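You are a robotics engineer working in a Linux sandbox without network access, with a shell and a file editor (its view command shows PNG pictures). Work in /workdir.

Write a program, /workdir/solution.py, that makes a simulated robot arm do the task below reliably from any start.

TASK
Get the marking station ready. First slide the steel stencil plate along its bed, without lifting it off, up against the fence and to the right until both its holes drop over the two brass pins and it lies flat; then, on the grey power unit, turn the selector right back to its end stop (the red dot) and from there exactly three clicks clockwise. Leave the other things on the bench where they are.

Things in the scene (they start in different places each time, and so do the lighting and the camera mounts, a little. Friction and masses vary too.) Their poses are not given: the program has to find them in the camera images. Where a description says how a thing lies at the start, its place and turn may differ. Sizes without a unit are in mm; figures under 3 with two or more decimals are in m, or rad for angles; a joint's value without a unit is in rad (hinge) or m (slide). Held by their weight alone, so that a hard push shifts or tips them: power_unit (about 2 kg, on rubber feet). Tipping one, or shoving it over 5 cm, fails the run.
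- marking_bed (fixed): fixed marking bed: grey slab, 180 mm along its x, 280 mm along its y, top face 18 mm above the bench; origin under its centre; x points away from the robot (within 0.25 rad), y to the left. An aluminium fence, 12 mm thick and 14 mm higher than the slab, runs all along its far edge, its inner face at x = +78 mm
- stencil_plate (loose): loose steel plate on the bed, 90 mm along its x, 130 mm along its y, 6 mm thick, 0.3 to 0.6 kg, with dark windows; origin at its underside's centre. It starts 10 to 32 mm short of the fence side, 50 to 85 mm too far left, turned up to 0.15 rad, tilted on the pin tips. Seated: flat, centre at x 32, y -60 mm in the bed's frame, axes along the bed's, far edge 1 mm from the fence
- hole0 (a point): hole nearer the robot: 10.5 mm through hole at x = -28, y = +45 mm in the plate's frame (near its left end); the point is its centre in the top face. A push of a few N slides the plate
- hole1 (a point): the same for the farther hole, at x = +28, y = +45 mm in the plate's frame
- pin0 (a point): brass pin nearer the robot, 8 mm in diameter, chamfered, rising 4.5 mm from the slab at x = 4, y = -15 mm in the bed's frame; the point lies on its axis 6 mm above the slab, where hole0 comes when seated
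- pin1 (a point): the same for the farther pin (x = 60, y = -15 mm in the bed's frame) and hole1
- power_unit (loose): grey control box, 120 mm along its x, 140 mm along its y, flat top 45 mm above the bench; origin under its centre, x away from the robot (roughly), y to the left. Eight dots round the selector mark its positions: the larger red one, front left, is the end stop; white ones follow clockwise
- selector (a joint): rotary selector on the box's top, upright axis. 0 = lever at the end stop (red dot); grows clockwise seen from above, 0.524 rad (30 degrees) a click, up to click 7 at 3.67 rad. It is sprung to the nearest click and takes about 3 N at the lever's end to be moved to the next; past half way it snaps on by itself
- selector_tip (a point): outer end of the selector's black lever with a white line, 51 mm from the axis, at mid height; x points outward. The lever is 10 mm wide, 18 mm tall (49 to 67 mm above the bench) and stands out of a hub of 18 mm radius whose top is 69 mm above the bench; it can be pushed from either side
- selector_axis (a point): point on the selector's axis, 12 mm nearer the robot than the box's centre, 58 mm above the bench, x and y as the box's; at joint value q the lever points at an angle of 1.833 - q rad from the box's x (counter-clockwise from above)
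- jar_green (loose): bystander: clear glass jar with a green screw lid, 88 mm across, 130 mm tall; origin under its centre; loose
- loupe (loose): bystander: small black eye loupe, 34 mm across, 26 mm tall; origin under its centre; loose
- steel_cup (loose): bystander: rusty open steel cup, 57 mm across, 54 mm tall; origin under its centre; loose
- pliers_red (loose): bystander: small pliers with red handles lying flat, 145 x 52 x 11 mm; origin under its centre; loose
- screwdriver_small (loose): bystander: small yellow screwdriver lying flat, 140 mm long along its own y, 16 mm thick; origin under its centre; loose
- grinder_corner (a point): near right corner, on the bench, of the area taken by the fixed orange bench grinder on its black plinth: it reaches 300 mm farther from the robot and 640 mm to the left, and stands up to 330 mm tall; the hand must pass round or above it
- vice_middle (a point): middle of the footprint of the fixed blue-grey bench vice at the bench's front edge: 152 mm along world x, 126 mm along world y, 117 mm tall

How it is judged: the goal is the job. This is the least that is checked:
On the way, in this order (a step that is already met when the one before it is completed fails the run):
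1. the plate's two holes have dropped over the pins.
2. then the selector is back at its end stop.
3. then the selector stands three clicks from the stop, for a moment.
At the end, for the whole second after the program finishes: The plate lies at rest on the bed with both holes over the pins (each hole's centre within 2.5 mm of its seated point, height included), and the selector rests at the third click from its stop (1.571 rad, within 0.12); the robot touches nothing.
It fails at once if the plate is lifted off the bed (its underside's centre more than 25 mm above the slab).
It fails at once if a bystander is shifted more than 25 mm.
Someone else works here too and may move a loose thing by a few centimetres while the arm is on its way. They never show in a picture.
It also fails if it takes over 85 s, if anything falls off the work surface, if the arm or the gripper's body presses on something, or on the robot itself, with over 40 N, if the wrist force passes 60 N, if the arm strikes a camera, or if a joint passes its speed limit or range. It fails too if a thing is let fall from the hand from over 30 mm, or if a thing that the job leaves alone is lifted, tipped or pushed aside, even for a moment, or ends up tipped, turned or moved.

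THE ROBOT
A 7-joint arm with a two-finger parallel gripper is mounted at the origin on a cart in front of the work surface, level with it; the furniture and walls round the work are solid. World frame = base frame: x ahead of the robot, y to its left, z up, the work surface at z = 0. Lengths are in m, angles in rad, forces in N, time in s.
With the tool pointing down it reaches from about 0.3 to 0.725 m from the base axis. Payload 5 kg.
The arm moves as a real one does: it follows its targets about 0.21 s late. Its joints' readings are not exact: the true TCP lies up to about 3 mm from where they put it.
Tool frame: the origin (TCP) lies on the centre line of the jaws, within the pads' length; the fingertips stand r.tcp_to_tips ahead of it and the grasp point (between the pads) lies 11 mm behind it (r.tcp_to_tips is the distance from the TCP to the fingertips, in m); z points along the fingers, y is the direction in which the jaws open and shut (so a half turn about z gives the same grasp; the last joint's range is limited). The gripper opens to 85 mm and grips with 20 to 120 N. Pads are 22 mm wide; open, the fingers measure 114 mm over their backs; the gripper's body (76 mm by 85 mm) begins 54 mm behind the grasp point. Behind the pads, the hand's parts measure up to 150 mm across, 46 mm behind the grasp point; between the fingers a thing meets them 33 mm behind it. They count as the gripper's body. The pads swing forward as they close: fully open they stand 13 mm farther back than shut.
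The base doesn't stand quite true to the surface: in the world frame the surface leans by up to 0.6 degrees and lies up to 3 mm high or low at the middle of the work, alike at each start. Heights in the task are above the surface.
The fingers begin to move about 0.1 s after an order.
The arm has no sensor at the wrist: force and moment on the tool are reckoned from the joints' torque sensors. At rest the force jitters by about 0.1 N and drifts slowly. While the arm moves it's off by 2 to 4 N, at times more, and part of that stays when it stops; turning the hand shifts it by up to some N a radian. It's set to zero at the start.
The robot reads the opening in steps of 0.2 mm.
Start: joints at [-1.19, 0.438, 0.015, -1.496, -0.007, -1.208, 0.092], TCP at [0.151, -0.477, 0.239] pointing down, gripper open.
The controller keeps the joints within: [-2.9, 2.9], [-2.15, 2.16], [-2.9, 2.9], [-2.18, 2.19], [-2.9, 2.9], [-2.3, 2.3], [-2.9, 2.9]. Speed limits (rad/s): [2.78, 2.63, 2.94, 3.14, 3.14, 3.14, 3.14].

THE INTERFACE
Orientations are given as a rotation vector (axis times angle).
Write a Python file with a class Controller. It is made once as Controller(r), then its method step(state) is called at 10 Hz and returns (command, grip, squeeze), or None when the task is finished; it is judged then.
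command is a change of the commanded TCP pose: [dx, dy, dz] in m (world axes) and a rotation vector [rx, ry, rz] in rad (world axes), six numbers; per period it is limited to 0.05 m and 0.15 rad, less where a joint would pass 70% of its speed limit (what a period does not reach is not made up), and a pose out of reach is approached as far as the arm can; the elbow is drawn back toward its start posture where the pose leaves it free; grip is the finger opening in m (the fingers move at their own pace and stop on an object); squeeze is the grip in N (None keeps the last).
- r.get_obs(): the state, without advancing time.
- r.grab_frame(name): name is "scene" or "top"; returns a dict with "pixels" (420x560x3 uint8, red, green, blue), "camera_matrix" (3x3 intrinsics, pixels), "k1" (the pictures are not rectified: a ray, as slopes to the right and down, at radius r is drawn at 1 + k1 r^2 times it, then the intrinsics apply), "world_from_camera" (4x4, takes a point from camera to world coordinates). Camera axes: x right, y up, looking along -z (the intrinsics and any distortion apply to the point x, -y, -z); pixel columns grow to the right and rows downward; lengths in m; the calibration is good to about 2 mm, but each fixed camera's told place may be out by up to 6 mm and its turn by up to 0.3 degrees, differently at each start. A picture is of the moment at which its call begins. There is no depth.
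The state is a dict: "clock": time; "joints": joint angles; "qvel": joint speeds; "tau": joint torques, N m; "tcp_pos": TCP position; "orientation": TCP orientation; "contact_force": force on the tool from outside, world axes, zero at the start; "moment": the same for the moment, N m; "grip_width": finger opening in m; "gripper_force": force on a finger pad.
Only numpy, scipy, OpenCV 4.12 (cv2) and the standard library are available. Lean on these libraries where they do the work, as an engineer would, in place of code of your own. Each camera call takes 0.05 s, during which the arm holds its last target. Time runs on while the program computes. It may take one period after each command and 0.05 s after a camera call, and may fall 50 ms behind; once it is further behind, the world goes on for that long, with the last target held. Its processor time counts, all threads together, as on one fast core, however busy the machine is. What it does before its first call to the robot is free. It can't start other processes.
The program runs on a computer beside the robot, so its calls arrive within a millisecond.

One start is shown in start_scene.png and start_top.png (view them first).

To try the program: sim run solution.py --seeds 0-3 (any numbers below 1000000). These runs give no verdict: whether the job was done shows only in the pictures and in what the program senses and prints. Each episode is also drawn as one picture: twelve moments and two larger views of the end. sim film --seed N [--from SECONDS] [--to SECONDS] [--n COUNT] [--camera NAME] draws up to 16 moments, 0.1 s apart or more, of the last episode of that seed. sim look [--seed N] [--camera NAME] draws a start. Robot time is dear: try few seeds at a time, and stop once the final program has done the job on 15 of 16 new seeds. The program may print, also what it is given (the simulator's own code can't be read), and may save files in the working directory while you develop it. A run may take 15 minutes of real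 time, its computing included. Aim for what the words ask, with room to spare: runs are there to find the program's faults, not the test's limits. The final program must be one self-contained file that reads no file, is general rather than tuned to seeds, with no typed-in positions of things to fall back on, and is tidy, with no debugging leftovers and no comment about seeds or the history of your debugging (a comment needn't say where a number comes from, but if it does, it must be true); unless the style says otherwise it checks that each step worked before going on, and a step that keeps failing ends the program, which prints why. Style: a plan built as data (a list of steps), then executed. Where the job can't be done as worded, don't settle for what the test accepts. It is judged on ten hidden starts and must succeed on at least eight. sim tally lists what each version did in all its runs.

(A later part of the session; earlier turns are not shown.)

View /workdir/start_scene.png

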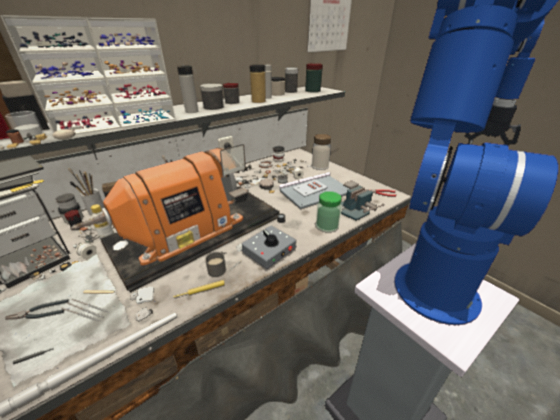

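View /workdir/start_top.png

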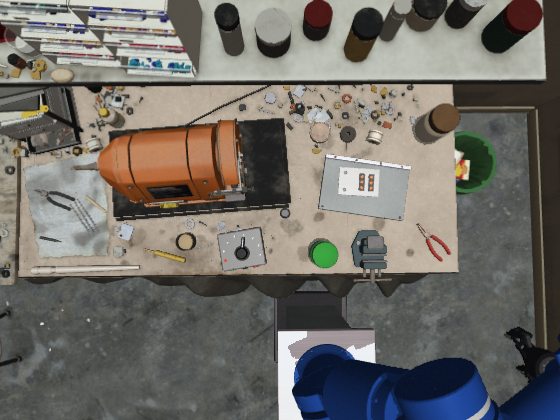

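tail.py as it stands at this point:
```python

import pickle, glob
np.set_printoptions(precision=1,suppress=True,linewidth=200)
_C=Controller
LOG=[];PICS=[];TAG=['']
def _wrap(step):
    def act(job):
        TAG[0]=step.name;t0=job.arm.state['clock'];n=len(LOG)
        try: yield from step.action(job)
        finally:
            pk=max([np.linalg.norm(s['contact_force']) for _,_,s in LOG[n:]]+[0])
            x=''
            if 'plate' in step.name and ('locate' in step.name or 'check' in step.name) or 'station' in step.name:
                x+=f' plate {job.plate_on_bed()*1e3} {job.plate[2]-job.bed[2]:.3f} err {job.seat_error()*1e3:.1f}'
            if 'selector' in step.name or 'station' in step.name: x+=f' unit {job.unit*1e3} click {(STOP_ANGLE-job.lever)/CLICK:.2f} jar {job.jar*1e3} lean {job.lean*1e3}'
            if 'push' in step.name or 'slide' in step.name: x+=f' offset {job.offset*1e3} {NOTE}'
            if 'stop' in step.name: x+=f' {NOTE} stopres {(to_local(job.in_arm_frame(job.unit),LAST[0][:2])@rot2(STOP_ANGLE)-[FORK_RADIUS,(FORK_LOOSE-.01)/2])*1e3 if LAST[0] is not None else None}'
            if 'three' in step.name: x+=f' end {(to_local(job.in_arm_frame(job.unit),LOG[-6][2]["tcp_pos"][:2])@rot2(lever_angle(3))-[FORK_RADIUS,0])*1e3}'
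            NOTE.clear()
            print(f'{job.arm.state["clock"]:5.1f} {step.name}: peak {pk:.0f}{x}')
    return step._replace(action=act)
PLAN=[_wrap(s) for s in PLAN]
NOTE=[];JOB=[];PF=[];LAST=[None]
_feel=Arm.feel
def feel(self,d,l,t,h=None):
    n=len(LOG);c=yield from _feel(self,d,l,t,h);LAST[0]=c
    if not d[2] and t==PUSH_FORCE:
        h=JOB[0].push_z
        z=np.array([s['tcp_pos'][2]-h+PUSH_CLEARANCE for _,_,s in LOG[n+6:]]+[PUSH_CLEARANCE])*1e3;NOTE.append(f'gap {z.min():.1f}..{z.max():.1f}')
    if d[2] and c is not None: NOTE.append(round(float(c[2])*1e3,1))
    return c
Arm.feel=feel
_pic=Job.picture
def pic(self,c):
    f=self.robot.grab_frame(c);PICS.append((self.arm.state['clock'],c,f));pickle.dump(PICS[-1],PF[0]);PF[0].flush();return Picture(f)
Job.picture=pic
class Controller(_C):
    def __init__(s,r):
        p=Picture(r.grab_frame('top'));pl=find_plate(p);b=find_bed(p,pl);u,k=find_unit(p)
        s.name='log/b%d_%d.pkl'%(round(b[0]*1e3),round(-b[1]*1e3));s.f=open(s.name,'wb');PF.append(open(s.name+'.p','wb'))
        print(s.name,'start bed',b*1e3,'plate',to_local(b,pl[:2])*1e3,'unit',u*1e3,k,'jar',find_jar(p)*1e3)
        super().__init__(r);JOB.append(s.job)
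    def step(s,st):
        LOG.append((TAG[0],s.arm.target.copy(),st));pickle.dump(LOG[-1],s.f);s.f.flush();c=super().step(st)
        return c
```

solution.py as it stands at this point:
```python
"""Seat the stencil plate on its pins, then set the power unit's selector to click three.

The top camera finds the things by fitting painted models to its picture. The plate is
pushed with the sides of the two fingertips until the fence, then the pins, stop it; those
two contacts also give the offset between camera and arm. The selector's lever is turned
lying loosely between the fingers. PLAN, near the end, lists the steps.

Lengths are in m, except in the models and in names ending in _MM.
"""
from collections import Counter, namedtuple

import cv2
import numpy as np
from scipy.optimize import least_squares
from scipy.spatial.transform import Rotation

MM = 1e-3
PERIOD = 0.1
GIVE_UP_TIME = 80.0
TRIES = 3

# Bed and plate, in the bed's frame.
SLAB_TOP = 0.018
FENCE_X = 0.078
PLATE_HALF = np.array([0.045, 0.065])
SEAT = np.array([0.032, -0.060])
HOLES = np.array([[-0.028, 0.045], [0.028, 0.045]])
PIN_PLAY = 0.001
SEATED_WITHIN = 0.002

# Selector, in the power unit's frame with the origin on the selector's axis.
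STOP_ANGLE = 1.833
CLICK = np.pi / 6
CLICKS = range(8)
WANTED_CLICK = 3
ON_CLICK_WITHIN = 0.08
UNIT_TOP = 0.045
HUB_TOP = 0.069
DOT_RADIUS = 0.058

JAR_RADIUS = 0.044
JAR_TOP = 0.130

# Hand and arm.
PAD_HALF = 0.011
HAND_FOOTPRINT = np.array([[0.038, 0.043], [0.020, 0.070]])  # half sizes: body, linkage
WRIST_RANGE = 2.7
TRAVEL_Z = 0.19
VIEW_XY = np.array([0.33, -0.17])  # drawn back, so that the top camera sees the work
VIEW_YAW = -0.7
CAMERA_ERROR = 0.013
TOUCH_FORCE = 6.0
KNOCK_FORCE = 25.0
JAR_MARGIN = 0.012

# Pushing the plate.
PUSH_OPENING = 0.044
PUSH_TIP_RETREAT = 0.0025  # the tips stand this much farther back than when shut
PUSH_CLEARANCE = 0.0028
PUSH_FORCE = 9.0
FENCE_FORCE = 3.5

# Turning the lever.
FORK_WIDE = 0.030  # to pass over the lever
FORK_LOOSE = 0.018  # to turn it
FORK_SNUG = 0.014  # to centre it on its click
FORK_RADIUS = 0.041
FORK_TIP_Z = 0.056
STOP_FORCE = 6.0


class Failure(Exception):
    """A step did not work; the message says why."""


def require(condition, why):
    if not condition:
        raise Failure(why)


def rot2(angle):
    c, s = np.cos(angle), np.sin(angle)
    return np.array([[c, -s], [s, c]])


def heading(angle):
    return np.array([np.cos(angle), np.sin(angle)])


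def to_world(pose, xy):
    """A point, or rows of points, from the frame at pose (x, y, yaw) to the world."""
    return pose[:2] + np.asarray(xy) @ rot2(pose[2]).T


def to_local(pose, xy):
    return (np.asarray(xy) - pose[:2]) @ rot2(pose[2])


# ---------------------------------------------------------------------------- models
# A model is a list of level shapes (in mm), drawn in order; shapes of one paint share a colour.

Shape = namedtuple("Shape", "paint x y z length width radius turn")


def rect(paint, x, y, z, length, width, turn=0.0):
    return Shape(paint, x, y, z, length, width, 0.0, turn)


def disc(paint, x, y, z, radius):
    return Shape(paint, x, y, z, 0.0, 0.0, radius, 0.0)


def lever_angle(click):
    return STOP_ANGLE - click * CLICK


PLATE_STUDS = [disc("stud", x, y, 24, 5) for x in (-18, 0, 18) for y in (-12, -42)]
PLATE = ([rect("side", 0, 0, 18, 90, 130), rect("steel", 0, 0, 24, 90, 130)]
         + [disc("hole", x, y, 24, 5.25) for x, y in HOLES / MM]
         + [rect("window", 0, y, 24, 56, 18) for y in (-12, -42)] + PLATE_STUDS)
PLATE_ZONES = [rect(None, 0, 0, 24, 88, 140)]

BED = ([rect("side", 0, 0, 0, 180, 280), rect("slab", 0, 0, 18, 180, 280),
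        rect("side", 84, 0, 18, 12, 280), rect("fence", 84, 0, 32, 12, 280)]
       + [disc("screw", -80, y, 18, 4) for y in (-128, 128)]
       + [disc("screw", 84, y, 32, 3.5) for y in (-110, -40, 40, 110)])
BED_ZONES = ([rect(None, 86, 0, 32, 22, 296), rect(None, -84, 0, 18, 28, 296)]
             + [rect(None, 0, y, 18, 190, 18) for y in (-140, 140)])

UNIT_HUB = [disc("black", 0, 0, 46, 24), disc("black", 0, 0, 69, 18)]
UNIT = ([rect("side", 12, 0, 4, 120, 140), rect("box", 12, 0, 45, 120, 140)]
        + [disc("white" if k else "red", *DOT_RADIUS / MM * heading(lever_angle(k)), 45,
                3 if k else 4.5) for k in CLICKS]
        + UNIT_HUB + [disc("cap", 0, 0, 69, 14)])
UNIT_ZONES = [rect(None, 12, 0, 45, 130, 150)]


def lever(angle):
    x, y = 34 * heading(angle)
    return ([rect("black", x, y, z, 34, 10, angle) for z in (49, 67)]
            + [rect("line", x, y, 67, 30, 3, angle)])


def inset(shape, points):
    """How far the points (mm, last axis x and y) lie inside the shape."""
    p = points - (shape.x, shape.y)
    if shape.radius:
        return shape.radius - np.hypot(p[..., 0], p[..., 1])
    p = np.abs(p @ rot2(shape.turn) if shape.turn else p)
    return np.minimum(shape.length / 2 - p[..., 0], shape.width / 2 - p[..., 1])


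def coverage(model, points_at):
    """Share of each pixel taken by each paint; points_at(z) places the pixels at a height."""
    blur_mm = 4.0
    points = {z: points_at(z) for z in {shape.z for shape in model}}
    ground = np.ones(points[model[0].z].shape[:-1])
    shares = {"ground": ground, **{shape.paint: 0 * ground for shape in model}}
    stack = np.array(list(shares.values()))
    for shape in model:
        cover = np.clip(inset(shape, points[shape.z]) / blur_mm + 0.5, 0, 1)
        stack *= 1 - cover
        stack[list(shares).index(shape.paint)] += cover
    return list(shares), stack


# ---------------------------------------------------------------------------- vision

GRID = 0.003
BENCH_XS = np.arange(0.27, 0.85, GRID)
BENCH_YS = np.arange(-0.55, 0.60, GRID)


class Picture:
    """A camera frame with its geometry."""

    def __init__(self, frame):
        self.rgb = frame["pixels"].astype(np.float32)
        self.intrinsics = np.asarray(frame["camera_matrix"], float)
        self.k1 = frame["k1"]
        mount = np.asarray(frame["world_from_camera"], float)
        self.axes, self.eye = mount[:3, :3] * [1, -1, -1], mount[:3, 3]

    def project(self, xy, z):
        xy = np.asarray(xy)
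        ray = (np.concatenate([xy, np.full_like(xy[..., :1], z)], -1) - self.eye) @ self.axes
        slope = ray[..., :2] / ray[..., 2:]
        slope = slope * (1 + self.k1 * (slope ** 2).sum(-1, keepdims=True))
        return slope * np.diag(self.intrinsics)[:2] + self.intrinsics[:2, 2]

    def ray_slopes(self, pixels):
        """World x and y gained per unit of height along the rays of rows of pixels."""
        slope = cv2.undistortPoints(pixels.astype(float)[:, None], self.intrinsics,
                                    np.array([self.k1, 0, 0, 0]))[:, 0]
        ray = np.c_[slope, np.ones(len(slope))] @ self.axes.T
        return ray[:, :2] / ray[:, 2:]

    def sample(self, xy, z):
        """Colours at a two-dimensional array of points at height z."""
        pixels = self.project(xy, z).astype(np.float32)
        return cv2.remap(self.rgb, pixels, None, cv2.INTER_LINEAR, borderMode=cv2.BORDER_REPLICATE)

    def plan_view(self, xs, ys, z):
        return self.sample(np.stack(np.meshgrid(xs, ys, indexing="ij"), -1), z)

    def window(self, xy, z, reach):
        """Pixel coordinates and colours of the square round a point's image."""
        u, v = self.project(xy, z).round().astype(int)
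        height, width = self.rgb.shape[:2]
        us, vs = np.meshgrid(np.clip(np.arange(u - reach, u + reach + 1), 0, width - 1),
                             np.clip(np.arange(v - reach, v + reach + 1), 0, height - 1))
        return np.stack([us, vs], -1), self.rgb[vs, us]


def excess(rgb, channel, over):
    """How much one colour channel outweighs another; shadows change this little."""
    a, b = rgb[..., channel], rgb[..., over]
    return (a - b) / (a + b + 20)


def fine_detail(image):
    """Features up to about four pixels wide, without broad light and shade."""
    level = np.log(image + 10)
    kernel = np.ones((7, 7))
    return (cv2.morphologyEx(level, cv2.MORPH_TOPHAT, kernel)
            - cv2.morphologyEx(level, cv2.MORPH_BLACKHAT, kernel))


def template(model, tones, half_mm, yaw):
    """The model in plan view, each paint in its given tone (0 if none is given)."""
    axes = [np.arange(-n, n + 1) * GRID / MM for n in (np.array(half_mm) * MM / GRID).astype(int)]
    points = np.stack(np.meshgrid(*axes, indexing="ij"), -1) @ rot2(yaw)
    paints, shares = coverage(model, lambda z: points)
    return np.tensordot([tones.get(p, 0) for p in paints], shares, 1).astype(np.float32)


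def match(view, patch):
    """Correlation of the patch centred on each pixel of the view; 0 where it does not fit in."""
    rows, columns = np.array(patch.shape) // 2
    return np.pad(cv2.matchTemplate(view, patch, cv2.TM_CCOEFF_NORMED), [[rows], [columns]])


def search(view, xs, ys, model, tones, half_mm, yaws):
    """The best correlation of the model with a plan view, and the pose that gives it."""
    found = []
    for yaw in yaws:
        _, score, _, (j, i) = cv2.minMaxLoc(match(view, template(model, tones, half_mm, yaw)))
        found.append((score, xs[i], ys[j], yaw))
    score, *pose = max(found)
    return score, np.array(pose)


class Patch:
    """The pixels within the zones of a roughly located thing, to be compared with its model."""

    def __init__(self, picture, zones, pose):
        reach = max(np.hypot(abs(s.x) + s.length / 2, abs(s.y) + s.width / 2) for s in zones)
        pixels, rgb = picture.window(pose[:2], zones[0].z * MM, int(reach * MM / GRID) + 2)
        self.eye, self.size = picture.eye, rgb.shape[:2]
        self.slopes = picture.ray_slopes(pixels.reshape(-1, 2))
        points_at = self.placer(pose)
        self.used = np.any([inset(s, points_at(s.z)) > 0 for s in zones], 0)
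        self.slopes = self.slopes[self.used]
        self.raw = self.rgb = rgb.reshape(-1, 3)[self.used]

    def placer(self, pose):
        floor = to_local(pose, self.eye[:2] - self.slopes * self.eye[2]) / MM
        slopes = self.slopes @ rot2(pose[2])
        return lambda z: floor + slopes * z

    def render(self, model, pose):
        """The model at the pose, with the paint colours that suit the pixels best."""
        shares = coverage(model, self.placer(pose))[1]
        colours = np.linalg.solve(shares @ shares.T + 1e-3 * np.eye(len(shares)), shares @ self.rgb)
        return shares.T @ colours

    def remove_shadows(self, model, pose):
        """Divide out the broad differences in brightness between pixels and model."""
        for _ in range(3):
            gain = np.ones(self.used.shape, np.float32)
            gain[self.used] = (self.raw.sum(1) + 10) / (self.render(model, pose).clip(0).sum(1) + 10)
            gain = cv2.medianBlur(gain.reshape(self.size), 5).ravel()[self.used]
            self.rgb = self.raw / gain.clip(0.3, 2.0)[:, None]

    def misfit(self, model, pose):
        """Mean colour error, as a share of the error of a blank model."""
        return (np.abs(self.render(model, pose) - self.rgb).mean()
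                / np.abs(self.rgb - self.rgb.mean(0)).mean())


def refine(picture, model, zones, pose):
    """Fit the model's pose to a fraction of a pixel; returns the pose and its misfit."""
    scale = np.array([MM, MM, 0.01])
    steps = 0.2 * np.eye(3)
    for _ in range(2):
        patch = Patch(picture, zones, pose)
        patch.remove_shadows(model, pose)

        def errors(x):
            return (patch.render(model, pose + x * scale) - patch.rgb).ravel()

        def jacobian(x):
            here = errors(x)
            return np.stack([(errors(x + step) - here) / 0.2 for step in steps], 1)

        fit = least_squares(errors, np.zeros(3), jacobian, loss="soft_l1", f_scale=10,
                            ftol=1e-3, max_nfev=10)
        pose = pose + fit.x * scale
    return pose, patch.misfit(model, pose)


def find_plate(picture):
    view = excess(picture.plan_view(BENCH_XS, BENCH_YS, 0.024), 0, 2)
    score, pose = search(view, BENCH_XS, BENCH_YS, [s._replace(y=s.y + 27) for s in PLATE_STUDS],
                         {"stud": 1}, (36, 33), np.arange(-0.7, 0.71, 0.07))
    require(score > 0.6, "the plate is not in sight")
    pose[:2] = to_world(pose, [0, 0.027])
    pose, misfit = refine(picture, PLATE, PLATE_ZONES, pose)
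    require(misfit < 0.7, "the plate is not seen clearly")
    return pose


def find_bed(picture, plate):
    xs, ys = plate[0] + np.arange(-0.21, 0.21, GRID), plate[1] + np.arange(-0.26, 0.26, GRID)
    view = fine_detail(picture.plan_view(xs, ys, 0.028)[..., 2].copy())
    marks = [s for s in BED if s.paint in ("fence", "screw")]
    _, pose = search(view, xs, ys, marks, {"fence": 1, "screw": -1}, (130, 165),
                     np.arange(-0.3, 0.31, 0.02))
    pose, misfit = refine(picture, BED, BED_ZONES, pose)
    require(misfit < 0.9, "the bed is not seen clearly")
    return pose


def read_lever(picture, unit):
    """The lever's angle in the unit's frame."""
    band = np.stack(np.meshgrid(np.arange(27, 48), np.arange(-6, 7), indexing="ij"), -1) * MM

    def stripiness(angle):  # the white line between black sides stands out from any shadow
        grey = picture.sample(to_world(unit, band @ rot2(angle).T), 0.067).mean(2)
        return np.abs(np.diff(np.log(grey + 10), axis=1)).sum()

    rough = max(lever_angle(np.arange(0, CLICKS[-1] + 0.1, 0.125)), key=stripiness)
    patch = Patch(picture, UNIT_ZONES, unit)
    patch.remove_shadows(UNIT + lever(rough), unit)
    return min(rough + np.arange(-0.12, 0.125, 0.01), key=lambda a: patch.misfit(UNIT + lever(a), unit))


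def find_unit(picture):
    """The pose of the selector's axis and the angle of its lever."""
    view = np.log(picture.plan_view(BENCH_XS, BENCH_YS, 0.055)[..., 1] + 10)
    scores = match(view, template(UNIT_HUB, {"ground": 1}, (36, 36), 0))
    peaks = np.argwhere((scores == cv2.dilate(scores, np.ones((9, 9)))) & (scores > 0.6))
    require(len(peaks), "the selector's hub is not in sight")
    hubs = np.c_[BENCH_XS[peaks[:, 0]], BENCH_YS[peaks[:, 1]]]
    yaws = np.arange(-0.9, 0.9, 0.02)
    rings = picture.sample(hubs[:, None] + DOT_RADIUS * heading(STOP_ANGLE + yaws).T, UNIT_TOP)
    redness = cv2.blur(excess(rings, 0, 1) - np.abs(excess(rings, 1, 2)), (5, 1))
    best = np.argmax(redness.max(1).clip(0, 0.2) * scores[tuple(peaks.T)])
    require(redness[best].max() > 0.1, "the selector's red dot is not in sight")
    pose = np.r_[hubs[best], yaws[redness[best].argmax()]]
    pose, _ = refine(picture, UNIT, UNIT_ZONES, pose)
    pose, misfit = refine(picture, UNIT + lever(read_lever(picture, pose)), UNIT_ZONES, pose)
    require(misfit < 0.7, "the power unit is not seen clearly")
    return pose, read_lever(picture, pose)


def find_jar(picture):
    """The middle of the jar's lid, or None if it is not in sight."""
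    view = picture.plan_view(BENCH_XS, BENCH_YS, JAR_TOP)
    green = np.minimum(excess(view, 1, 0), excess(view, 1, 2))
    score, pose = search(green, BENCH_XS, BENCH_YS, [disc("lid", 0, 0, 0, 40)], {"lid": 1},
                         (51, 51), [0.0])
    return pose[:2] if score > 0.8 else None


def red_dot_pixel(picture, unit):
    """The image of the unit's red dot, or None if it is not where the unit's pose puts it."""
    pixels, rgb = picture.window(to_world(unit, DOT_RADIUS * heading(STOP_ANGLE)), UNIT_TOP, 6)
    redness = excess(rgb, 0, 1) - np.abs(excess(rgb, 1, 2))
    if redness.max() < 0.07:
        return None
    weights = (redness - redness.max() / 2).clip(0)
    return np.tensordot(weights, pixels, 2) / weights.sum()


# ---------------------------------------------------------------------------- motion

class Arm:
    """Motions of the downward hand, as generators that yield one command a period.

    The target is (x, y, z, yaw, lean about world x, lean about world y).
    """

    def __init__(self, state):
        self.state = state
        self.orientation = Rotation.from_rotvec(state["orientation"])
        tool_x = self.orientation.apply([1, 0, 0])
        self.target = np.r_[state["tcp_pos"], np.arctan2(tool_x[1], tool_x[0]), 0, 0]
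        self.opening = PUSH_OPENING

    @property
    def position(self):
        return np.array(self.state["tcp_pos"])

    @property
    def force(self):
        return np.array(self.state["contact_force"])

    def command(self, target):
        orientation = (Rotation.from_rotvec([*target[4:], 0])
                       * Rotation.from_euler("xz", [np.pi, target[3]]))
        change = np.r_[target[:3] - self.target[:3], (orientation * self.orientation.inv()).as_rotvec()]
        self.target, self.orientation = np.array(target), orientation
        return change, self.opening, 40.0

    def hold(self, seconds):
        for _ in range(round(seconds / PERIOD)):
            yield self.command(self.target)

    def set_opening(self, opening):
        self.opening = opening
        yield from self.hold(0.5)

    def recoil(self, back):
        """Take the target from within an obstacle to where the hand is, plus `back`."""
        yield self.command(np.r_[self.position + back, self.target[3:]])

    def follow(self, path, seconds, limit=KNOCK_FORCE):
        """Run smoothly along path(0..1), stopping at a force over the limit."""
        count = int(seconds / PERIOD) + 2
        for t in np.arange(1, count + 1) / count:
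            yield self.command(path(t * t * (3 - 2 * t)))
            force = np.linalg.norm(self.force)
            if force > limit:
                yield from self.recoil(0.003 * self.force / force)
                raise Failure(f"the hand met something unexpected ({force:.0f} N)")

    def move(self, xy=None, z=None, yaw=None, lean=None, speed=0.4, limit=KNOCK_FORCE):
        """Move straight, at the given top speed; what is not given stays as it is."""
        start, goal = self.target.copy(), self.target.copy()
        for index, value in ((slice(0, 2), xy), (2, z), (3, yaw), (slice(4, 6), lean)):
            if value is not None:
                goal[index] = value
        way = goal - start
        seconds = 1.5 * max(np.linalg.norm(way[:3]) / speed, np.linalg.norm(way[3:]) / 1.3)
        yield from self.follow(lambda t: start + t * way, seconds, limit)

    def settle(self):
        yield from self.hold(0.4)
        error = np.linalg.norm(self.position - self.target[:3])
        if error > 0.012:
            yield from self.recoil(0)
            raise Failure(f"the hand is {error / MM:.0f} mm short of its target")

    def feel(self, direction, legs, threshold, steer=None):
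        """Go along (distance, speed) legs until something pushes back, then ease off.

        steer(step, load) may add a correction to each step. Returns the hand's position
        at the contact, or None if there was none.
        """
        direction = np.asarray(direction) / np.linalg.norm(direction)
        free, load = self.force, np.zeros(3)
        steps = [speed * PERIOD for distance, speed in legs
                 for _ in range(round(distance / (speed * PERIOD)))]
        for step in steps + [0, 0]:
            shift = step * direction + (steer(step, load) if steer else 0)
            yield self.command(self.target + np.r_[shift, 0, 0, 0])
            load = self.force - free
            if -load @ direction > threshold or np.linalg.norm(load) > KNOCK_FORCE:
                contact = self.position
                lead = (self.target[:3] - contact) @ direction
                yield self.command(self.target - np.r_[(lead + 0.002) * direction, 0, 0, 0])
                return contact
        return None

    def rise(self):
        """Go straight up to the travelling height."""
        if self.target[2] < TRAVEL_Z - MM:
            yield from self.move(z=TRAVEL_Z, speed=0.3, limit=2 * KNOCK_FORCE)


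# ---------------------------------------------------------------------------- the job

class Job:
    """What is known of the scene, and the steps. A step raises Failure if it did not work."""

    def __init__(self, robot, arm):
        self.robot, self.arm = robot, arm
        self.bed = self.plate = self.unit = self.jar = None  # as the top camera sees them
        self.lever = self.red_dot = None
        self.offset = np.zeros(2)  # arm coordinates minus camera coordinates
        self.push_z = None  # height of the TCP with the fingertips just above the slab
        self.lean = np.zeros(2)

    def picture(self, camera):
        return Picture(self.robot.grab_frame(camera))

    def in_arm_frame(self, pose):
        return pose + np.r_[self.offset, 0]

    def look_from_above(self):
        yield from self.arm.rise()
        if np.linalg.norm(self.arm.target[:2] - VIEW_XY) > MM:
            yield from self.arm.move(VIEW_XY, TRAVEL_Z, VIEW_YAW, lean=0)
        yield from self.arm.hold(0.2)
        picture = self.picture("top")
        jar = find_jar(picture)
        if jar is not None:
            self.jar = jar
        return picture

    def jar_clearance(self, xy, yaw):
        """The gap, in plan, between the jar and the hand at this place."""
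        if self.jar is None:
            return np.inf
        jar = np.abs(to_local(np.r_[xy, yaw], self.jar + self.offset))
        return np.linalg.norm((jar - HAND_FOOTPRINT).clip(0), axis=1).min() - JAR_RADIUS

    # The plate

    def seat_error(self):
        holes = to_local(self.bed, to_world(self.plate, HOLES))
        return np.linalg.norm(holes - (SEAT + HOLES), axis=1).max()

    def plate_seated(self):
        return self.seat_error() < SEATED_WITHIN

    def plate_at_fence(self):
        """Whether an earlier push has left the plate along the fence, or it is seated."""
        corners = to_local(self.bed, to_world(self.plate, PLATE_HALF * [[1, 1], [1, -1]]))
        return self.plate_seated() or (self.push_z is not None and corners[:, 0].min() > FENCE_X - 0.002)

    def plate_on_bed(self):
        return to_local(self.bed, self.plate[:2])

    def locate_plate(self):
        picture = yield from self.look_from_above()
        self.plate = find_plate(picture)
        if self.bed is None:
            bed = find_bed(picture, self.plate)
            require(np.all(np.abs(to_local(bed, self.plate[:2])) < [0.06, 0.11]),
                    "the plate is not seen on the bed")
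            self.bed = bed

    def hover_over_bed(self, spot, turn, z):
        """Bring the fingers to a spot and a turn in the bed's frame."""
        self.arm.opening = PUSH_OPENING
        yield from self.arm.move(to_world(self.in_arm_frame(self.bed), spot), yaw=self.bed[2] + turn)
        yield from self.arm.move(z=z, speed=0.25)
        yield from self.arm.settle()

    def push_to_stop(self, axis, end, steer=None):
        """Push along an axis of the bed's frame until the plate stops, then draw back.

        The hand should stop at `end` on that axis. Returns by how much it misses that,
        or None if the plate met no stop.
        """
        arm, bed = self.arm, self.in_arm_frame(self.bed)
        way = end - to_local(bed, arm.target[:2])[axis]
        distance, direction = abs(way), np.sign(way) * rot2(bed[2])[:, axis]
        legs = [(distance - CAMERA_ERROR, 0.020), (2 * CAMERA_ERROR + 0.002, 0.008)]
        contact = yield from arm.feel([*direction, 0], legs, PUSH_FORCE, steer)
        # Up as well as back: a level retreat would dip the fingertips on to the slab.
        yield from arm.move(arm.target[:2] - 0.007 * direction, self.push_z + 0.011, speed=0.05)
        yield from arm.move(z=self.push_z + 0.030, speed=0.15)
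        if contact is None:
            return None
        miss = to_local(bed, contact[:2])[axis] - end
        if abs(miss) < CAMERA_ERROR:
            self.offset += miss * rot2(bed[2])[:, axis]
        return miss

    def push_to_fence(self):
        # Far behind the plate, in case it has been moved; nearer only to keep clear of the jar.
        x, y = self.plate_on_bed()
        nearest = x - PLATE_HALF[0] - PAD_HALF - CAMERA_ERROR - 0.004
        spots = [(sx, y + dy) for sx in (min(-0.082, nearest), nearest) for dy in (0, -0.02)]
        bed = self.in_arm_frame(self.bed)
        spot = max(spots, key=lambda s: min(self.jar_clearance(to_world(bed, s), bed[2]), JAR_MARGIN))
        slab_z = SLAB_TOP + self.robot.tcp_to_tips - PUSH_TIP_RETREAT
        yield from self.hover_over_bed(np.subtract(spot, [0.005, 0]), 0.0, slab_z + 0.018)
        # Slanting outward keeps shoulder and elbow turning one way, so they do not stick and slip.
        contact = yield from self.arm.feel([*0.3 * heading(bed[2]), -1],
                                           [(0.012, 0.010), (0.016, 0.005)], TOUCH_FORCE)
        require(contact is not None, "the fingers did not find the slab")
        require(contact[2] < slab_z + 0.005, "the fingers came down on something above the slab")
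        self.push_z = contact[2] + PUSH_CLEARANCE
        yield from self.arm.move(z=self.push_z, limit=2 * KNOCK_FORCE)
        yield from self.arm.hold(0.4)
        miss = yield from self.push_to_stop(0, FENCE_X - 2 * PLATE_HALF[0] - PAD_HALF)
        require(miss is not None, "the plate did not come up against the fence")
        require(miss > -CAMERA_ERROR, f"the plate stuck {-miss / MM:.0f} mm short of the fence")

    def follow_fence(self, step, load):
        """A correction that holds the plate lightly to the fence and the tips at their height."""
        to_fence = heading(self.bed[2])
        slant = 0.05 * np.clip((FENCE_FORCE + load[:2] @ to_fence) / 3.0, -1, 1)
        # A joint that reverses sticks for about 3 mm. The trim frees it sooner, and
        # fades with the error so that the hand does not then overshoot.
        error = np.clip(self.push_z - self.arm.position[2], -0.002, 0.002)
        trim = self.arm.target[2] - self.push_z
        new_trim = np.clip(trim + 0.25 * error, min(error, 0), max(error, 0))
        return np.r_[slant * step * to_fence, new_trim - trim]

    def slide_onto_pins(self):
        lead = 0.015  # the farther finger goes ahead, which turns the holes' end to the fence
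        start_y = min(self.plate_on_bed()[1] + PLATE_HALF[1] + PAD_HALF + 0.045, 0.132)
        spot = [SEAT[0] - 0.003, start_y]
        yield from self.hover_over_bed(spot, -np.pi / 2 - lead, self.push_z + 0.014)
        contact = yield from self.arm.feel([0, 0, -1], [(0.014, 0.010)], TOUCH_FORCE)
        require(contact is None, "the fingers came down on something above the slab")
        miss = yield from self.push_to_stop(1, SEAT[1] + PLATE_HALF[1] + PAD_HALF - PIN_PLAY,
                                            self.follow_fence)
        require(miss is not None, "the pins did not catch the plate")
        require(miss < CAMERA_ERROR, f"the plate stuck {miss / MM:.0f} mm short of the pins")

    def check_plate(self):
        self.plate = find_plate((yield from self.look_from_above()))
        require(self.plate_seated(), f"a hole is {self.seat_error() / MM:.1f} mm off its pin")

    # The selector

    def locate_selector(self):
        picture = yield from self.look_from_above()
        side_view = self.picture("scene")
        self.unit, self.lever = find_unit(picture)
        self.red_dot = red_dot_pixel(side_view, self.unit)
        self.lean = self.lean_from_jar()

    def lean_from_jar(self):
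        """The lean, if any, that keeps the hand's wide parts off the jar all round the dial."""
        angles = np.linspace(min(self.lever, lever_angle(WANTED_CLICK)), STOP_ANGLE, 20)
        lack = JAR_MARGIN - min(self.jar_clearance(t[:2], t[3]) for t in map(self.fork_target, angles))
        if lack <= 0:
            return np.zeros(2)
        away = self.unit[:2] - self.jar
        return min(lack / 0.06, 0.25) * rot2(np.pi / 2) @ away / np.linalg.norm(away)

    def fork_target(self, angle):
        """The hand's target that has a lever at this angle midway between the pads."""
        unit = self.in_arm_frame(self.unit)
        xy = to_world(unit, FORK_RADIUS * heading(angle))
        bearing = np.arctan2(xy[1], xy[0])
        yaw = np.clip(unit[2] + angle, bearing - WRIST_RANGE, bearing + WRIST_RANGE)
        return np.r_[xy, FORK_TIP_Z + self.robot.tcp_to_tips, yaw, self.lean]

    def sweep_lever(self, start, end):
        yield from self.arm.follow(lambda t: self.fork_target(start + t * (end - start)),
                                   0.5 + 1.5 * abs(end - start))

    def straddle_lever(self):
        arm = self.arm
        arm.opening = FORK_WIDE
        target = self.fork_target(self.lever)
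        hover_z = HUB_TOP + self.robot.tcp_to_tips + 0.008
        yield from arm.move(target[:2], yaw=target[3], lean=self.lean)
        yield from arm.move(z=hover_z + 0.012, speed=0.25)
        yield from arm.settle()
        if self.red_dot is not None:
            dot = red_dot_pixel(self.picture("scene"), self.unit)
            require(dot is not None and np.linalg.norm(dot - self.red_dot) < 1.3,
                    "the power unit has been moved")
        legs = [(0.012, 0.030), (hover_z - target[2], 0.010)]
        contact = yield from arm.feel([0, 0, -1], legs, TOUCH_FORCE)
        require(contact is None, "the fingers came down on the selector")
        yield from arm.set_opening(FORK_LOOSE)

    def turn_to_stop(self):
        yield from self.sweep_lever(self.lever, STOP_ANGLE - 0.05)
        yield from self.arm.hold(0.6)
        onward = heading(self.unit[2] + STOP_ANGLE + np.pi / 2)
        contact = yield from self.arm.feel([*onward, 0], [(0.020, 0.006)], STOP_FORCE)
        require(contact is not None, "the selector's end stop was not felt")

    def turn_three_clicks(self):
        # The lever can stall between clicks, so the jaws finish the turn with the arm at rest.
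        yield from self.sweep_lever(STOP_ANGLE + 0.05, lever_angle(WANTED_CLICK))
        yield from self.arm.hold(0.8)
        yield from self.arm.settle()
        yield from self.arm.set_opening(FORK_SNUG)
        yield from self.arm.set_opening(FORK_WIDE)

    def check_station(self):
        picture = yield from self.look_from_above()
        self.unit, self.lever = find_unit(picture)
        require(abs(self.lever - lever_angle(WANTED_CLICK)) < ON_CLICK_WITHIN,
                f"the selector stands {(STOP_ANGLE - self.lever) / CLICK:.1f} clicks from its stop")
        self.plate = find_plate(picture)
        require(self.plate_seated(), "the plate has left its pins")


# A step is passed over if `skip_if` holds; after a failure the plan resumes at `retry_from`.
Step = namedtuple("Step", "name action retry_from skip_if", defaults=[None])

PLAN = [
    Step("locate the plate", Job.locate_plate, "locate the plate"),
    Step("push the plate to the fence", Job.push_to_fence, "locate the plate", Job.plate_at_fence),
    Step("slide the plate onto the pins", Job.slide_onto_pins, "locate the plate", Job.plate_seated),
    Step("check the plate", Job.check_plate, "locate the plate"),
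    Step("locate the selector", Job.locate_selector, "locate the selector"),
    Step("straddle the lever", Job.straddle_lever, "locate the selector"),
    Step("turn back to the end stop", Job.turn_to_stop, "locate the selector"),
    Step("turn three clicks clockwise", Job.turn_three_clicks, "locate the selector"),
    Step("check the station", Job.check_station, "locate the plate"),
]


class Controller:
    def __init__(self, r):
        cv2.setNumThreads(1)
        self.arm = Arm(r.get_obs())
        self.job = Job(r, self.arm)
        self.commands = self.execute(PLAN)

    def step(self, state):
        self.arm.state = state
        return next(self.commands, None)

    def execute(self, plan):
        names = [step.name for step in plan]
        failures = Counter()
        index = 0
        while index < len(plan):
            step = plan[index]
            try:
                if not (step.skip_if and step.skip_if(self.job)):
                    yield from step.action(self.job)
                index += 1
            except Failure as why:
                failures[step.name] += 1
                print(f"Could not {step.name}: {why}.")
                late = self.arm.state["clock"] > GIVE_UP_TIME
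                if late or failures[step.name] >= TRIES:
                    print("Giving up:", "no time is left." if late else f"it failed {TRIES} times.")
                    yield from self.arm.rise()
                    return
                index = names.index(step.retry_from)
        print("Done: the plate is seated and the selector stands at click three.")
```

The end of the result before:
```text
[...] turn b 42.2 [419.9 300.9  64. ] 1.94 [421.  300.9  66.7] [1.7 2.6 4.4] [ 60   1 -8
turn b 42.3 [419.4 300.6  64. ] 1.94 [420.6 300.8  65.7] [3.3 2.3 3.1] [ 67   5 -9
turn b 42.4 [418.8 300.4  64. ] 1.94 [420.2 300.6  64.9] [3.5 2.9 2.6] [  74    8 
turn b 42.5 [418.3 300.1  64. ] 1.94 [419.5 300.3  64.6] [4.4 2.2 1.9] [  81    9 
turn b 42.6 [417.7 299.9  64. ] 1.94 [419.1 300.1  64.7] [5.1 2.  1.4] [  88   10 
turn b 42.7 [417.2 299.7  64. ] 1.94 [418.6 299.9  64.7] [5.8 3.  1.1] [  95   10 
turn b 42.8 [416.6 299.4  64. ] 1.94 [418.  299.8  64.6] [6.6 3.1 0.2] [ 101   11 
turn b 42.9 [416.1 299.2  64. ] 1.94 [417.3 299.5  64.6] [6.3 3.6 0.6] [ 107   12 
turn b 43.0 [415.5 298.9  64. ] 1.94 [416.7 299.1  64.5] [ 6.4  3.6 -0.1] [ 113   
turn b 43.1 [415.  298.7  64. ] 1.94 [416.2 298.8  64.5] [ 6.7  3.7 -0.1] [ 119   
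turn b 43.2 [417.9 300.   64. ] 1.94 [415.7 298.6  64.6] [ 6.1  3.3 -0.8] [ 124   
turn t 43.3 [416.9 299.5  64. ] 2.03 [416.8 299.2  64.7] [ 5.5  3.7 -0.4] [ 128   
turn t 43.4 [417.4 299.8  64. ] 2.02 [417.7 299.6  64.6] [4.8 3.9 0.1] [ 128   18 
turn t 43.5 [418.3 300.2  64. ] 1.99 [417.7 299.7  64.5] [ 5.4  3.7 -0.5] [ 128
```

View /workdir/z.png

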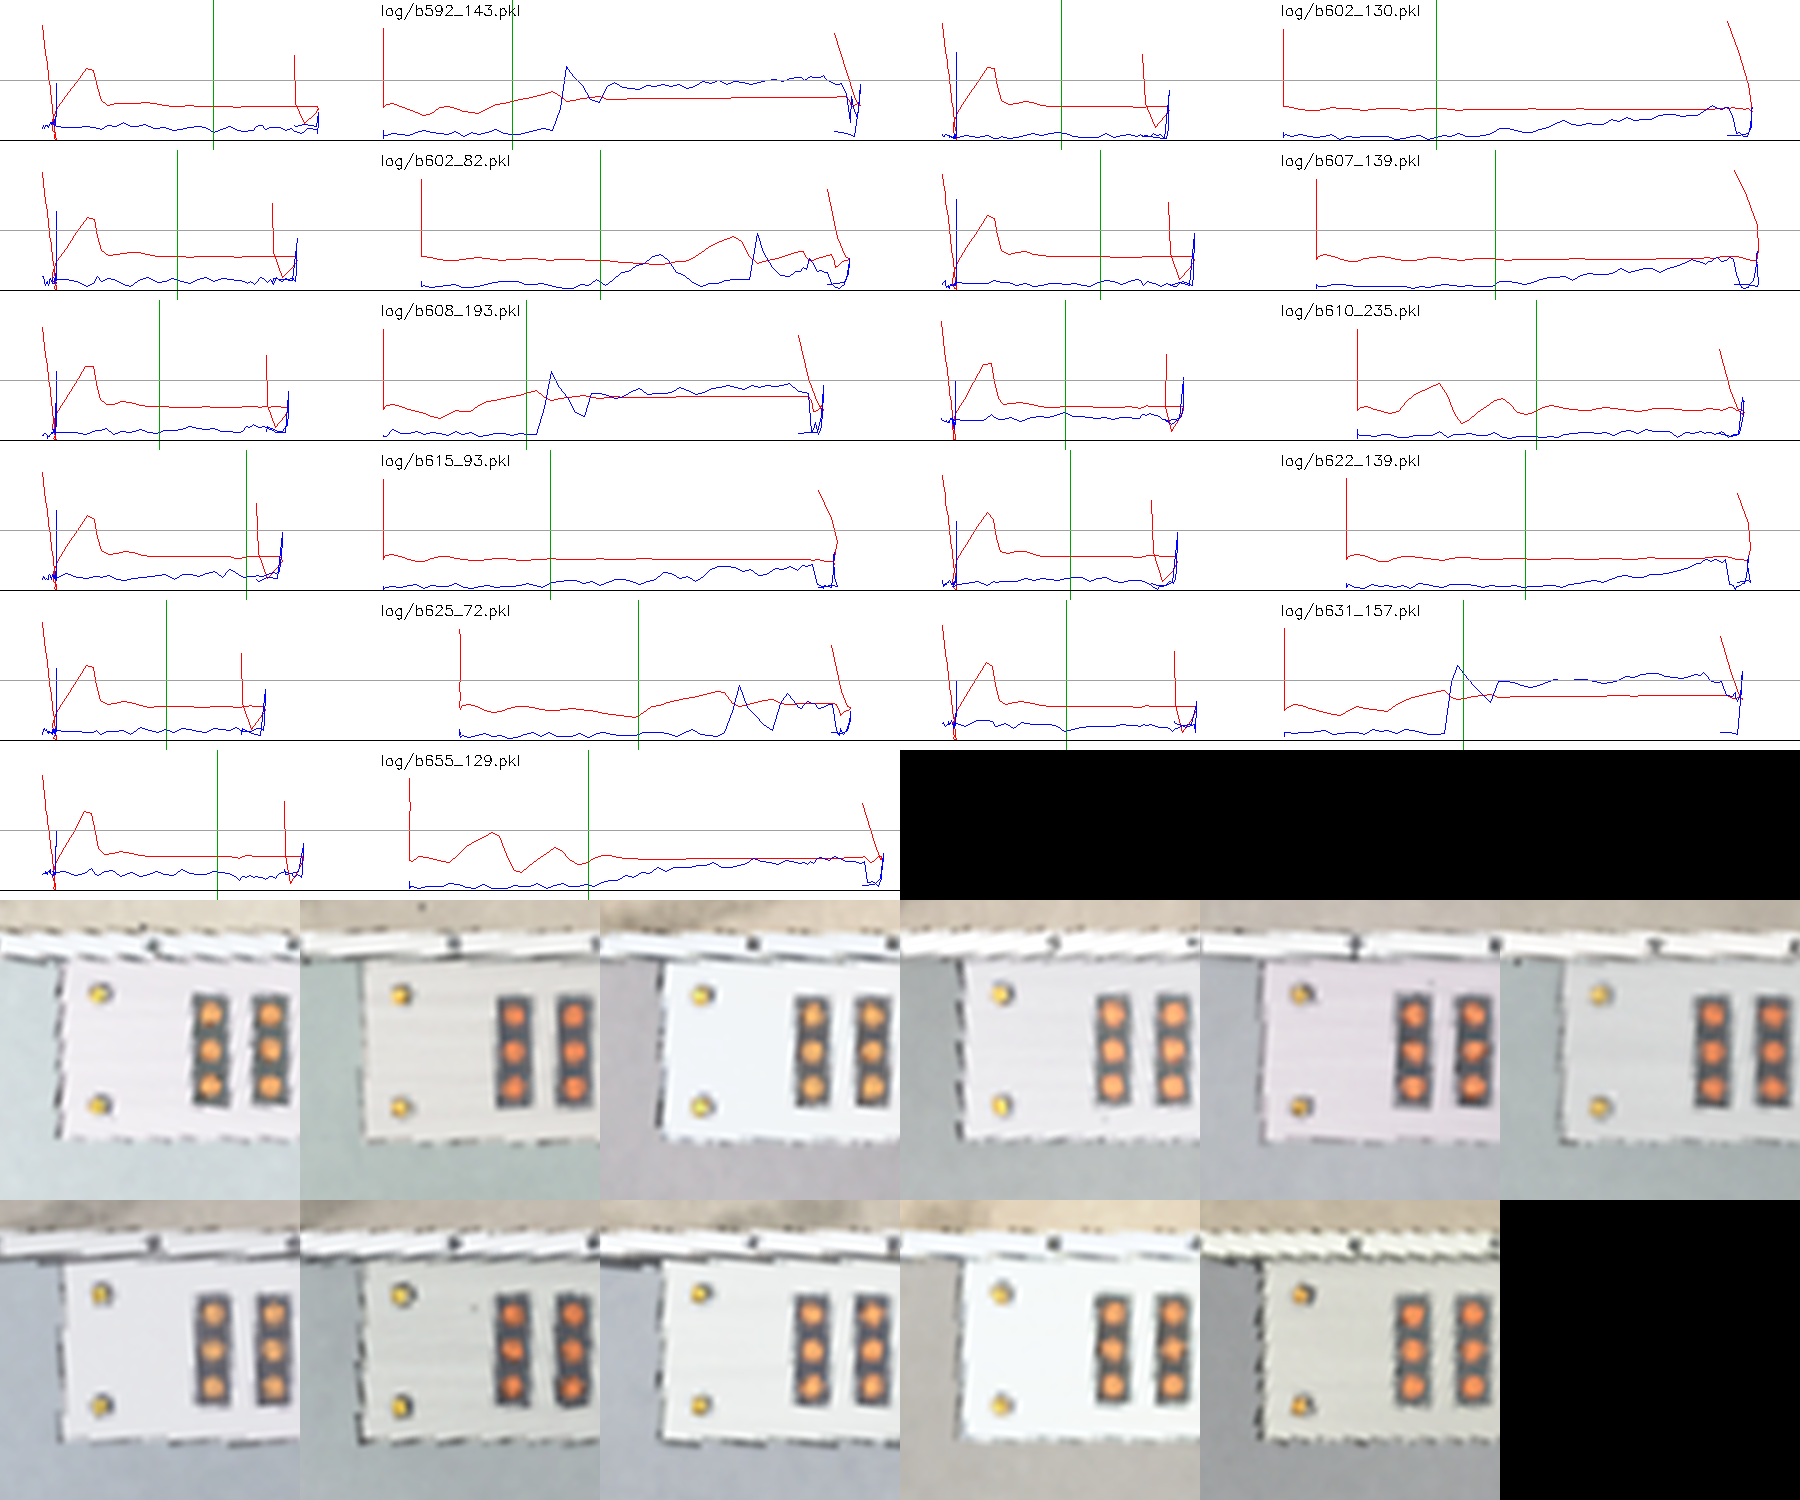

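```bash
cd /workdir; python3 - <<'E'
s=open('solution.py').read()
def rep(a,b):
    global s
    assert s.count(a)==1,a
    s=s.replace(a,b)
def between(a,b,new):
    global s
    i=s.index(a);j=s.index(b,i);s=s[:i]+new+s[j:]
rep("import Counter, namedtuple","import Counter, deque, namedtuple")
rep("""        self.state = state
        self.orientation""","""        self.recent_forces = deque(maxlen=7)
        self.sense(state)
        self.orientation""")
rep("""    @property
    def position""","""    def sense(self, state):
        self.state = state
        self.recent_forces.append(self.force)

    @property
    def position""")
rep("self.arm.state = state","self.arm.sense(state)")
rep("free, load = self.force, np.zeros(3)","free, load = np.median(self.recent_forces, axis=0), np.zeros(3)")
rep("KNOCK_FORCE = 25.0\n","KNOCK_FORCE = 30.0\nRELEASE_FORCE = 50.0  # allowed while drawing away from a contact\n")
s=s.replace("limit=2 * KNOCK_FORCE","limit=RELEASE_FORCE")
rep("""        seconds = 1.5 * max(np.linalg.norm(way[:3]) / speed, np.linalg.norm(way[3:]) / 1.3)
""","""        wrist_turn = way[3] - (bearing(goal) - bearing(start))
        turn = max(np.linalg.norm(way[3:]), abs(wrist_turn))
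        seconds = 1.5 * max(np.linalg.norm(way[:3]) / speed, turn / 1.3)
""")
rep("def to_world(","def bearing(point):\n    return np.arctan2(point[1], point[0])\n\n\ndef to_world(")
rep("""        bearing = np.arctan2(xy[1], xy[0])
        yaw = np.clip(unit[2] + angle, bearing - WRIST_RANGE, bearing + WRIST_RANGE)""","""        yaw = np.clip(unit[2] + angle, bearing(xy) - WRIST_RANGE, bearing(xy) + WRIST_RANGE)""")
rep("np.arctan2(tool_x[1], tool_x[0])","bearing(tool_x)")
rep("PUSH_CLEARANCE = 0.0028\nPUSH_FORCE = 9.0","PUSH_GAP = 0.0028  # fingertips above the slab, pushing to the fence\nSLIDE_GAP = 0.0023  # the same, sliding along it\nPUSH_FORCE = 11.0")
rep("self.push_z = None  # height of the TCP with the fingertips just above the slab","self.slab_z = None  # height of the TCP with the fingertips on the slab")
between("    def plate_at_fence","    def plate_on_bed",'''    def slab_not_needed(self):
        return self.plate_seated() or self.slab_z is not None

    def plate_at_fence(self):
        corners = to_local(self.bed, to_world(self.plate, PLATE_HALF * [[1, 1], [1, -1]]))
        return self.plate_seated() or corners[:, 0].min() > FENCE_X - 0.0015

''')
between("    def hover_over_bed","    def push_to_stop",'''    def hover_over_bed(self, spot, turn, z):
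        """Bring the fingers to a spot and a turn in the bed's frame."""
        arm = self.arm
        arm.opening = PUSH_OPENING
        yield from arm.move(z=max(arm.target[2], z + 0.015), speed=0.15)
        yield from arm.move(to_world(self.in_arm_frame(self.bed), spot), yaw=self.bed[2] + turn)
        yield from arm.move(z=z, speed=0.25)
        yield from arm.settle()

    def lower_beside_plate(self, spot, turn, gap):
        yield from self.hover_over_bed(spot, turn, self.slab_z + gap + 0.014)
        contact = yield from self.arm.feel([0, 0, -1], [(0.014, 0.010)], TOUCH_FORCE)
        require(contact is None, "the fingers came down on something above the slab")

    def spot_behind_plate(self):
        """Well behind it, in case it gets moved; nearer only to keep clear of the jar."""
        x, y = self.plate_on_bed()
        nearest = x - PLATE_HALF[0] - PAD_HALF - CAMERA_ERROR - 0.004
        spots = [(sx, y + dy) for sx in (min(-0.082, nearest), nearest) for dy in (0, -0.02)]
        bed = self.in_arm_frame(self.bed)
        return max(spots, key=lambda s: min(self.jar_clearance(to_world(bed, s), bed[2]), JAR_MARGIN))

    def feel_for_slab(self):
        x, y = self.spot_behind_plate()
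        if x < -0.085:  # no slab is free behind the plate, so feel beside it
            x, y = -0.06, y - np.copysign(0.125, y)
        expected = SLAB_TOP + self.robot.tcp_to_tips - PUSH_TIP_RETREAT
        yield from self.hover_over_bed([x - 0.005, y], 0.0, expected + 0.018)
        # Slanting outward keeps shoulder and elbow turning one way, so they do not stick and slip.
        contact = yield from self.arm.feel([*0.3 * heading(self.bed[2]), -1],
                                           [(0.012, 0.010), (0.016, 0.005)], TOUCH_FORCE)
        require(contact is not None, "the fingers did not find the slab")
        require(contact[2] < expected + 0.005, "the fingers came down on something above the slab")
        self.slab_z = contact[2]
        yield from self.arm.move(z=self.slab_z + PUSH_GAP, limit=RELEASE_FORCE)
        yield from self.arm.hold(0.5)

''')
rep("self.push_z + 0.011, speed=0.05)\n        yield from arm.move(z=self.push_z + 0.030, speed=0.15)","self.slab_z + 0.014, speed=0.05,\n                            limit=RELEASE_FORCE)")
between("    def push_to_fence","    def check_plate",'''    def push_to_fence(self):
        spot = self.spot_behind_plate()
        start = np.r_[to_world(self.in_arm_frame(self.bed), spot), self.slab_z + PUSH_GAP]
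        if np.linalg.norm(self.arm.target[:3] - start) > 0.006:
            yield from self.lower_beside_plate(spot, 0.0, PUSH_GAP)
        miss = yield from self.push_to_stop(0, FENCE_X - 2 * PLATE_HALF[0] - PAD_HALF)
        if miss is None:
            self.slab_z = None  # the fingers may have passed over the plate
            raise Failure("the plate did not come up against the fence")
        require(miss > -CAMERA_ERROR, f"the plate stuck {-miss / MM:.0f} mm short of the fence")

    def follow_fence(self, step, load):
        """A correction that holds the plate lightly to the fence and the tips at their height."""
        to_fence = heading(self.bed[2])
        slant = 0.05 * np.clip((FENCE_FORCE + load[:2] @ to_fence) / 3.0, -1, 1)
        # A joint that reverses sticks for about 3 mm. The trim frees it sooner, and
        # fades with the error so that the hand does not then overshoot.
        height = self.slab_z + SLIDE_GAP
        error = np.clip(height - self.arm.position[2], -0.002, 0.002)
        trim = self.arm.target[2] - height
        new_trim = np.clip(trim + 0.25 * error, min(error, 0), max(error, 0))
        return np.r_[slant * step * to_fence, new_trim - trim]

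    def slide_onto_pins(self):
        y = self.plate_on_bed()[1]
        side = 1 if y > SEAT[1] else -1  # a plate that has passed the pins is brought back
        reach = PLATE_HALF[1] + PAD_HALF
        run_up = np.clip(0.132 - (side * y + reach), CAMERA_ERROR + 0.002, 0.045)
        lead = 0.015 * side  # the farther finger goes ahead, which turns the pushed end to the fence
        yield from self.lower_beside_plate([SEAT[0] - 0.003, y + side * (reach + run_up)],
                                           -np.pi / 2 - lead, SLIDE_GAP)
        miss = yield from self.push_to_stop(1, SEAT[1] + side * (reach - PIN_PLAY), self.follow_fence)
        require(miss is not None, "the pins did not catch the plate")
        require(side * miss < CAMERA_ERROR, f"the plate stuck {abs(miss) / MM:.0f} mm short of the pins")

''')
rep("""    Step("push the plate to""","""    Step("feel for the slab", Job.feel_for_slab, "locate the plate", Job.slab_not_needed),
    Step("push the plate to""")
rep("STOP_ANGLE - 0.05)\n        yield from self.arm.hold(0.6)","STOP_ANGLE - 0.02)\n        yield from self.arm.hold(0.7)")
rep("STOP_ANGLE + 0.05, lever","STOP_ANGLE, lever")
open('solution.py','w').write(s)
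t=open('tail.py').read()
t=t.replace("JOB[0].push_z","JOB[0].slab_z").replace("-h+PUSH_CLEARANCE","-h").replace("[PUSH_CLEARANCE]","[PUSH_GAP]").replace("'push' in step.name or","'push' in step.name or 'feel' in step.name or")
open('tail.py','w').write(t)
E
cat > inj1.py <<'E'

# fault injection: unit believed 30 mm from where it is; jar believed close (lean); plate believed nearer the robot
N=Counter()
_ls=Job.locate_selector
def ls(self):
    yield from _ls(self);N['u']+=1
    if N['u']==1:
        p=Picture(PICS[-1][2]);a=p.project(self.unit[:2],.045);self.unit=self.unit+[.015,-.025,0];self.red_dot=self.red_dot+p.project(self.unit[:2],.045)-a
    else:
        self.jar=self.unit[:2]+[0,-.125];self.lean=self.lean_from_jar();print('lean',self.lean*1e3)
_lp=Job.locate_plate
def lp(self):
    yield from _lp(self);N['p']+=1
    if N['p']==1:
        y=self.plate_on_bed()[1];self.plate[:2]=to_world(self.bed,[-.022,y])
PLAN=[_wrap(s._replace(action={'locate the selector':ls,'locate the plate':lp}[s.name])) if s.name.startswith('locate') else s for s in PLAN]
E
cat > inj2.py <<'E'

# fault injection: first pass skips the fence, so the holes miss the pins
N=Counter()
def skip(job):
    N['f']+=1
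    return N['f']==1 or job.plate_at_fence()
PLAN=[s._replace(skip_if=skip) if s.name.startswith('push') else s for s in PLAN]
E
cat solution.py tail.py inj1.py > dev1.py;cat solution.py tail.py inj2.py > dev2.py; (sim run dev1.py --seeds 4-4 >o1; sim run dev2.py --seeds 6-6 > o2); cat o1 o2
```

```text
seed 4: stopped at 85.00 s: out of time (85.0 s, 0.8 s of it while the program computed)
  peaks (forces smoothed over 0.04 s; joint_speed as a share of its limit): {'wrist_N': 23.96, 'joint_speed': 0.46}
  printed:
    log/b592_143.pkl start bed [ 591.8 -143.   139.7] plate [14.3 23.3] unit [427.4 264.4 154.8] -1.3085926535897932 jar [417.  35.]
      2.0 locate the plate: peak 4 plate [-22.   23.3] -0.055 err 99.2
      8.8 feel for the slab: peak 16 offset [0. 0.] [22.5]
     18.5 push the plate to the fence: peak 14 offset [7.6 1.1] ['gap 2.8..3.7']
     31.4 slide the plate onto the pins: peak 26 offset [ 8.  -1.6] ['gap 2.0..4.4']
     33.8 check the plate: peak 4 plate [ 32.2 -58.2] -0.000 err 1.8
     34.0 locate the selector: peak 3 unit [442.4 239.4 154.2] click 6.00 jar [417.  35.] lean [0. 0.]
     37.0 straddle the lever: peak 3
    Could not straddle the lever: the power unit has been moved.
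    lean [-250.    0.]
     39.6 locate the selector: peak 4 unit [427.4 264.4 154.6] click 6.00 jar [427.4 139.4] lean [-250.    0.]
     45.9 straddle the lever: peak 4
     54.9 turn back to the end stop: peak 15 [] stopres [-0.1 10.3]
     60.1 turn three clicks clockwise: peak 15 end [-0.1 -0.3]
     63.0 check the station: peak 7 plate [ 32.2 -58.2] -0.000 err 1.8 unit [423.6 262.5 180.2] click 3.26 jar [417.  35.] lean [-250.    0.]
    Could not check the station: the selector stands 3.3 clicks from its stop.
     63.4 locate the plate: peak 3 plate [ 32.2 -58.2] 0.000 err 1.8
     63.6 check the plate: peak 4 plate [ 32.2 -58.2] 0.000 err 1.8
    lean [0. 0.]
     63.9 locate the selector: peak 4 unit [423.6 262.5 180.1] click 3.26 jar [423.6 137.5] lean [0. 0.]
     70.3 straddle the lever: peak 6
     76.8 turn back to the end stop: peak 13 [] stopres [0.2 6.2]
     82.0 turn three clicks clockwise: peak 12 end [-0.1 -0.4]
     84.9 check the station: peak 7 plate [ 32.2 -58.2] -0.000 err 1.8 unit [426.6 261.3 165. ] click 3.05 jar [417.  35.] lean [0. 0.]
    Done: the plate is seated and the selector stands at click three.
seed 4 drawn, picture: /workdir/pics/film_55_4.png
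1 run
seed 6: ran (80.72 s, 0.67 s of it while the program computed)
  peaks (forces smoothed over 0.04 s; joint_speed as a share of its limit): {'wrist_N': 26.14, 'joint_speed': 0.41}
  printed:
    log/b615_93.pkl start bed [614.8 -93.2 -58.6] plate [22.6 13.8] unit [442.3 254.8 298.8] 1.3139513774519136 jar [417.  35.]
      2.0 locate the plate: peak 4 plate [22.6 13.8] -0.053 err 75.5
      8.9 feel for the slab: peak 27 offset [0. 0.] [21.6]
     23.3 slide the plate onto the pins: peak 15 offset [0. 0.] ['gap 1.7..3.7']
     26.0 check the plate: peak 4 plate [ 29.2 -78. ] -0.013 err 18.5
    Could not check the plate: a hole is 18.5 mm off its pin.
     26.3 locate the plate: peak 2 plate [ 29.2 -78. ] -0.013 err 18.5
     35.3 push the plate to the fence: peak 22 offset [-1.3  0.1] ['gap 2.8..3.6']
     44.5 slide the plate onto the pins: peak 16 offset [-0.9  6.2] ['gap 2.4..3.0']
     46.9 check the plate: peak 3 plate [ 32.3 -57. ] 0.003 err 3.0
    Could not check the plate: a hole is 3.0 mm off its pin.
     47.2 locate the plate: peak 3 plate [ 32.3 -57. ] 0.003 err 3.0
     57.0 slide the plate onto the pins: peak 15 offset [-1.   4.2] ['gap 1.5..3.3']
     59.8 check the plate: peak 3 plate [ 31.7 -59.5] -0.002 err 0.6
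     60.1 locate the selector: peak 1 unit [442.3 254.8 298.8] click 0.99 jar [417.  35.] lean [0. 0.]
     67.4 straddle the lever: peak 8
     71.1 turn back to the end stop: peak 7 [] stopres [-0.1  2.1]
     76.3 turn three clicks clockwise: peak 11 end [-0.1 -0.3]
     79.2 check the station: peak 6 plate [ 31.7 -59.5] -0.002 err 0.6 unit [442.4 254.9 298.2] click 3.01 jar [417.  35.] lean [0. 0.]
    Done: the plate is seated and the selector stands at click three.
seed 6 drawn, picture: /workdir/pics/film_56_6.png
1 run
```

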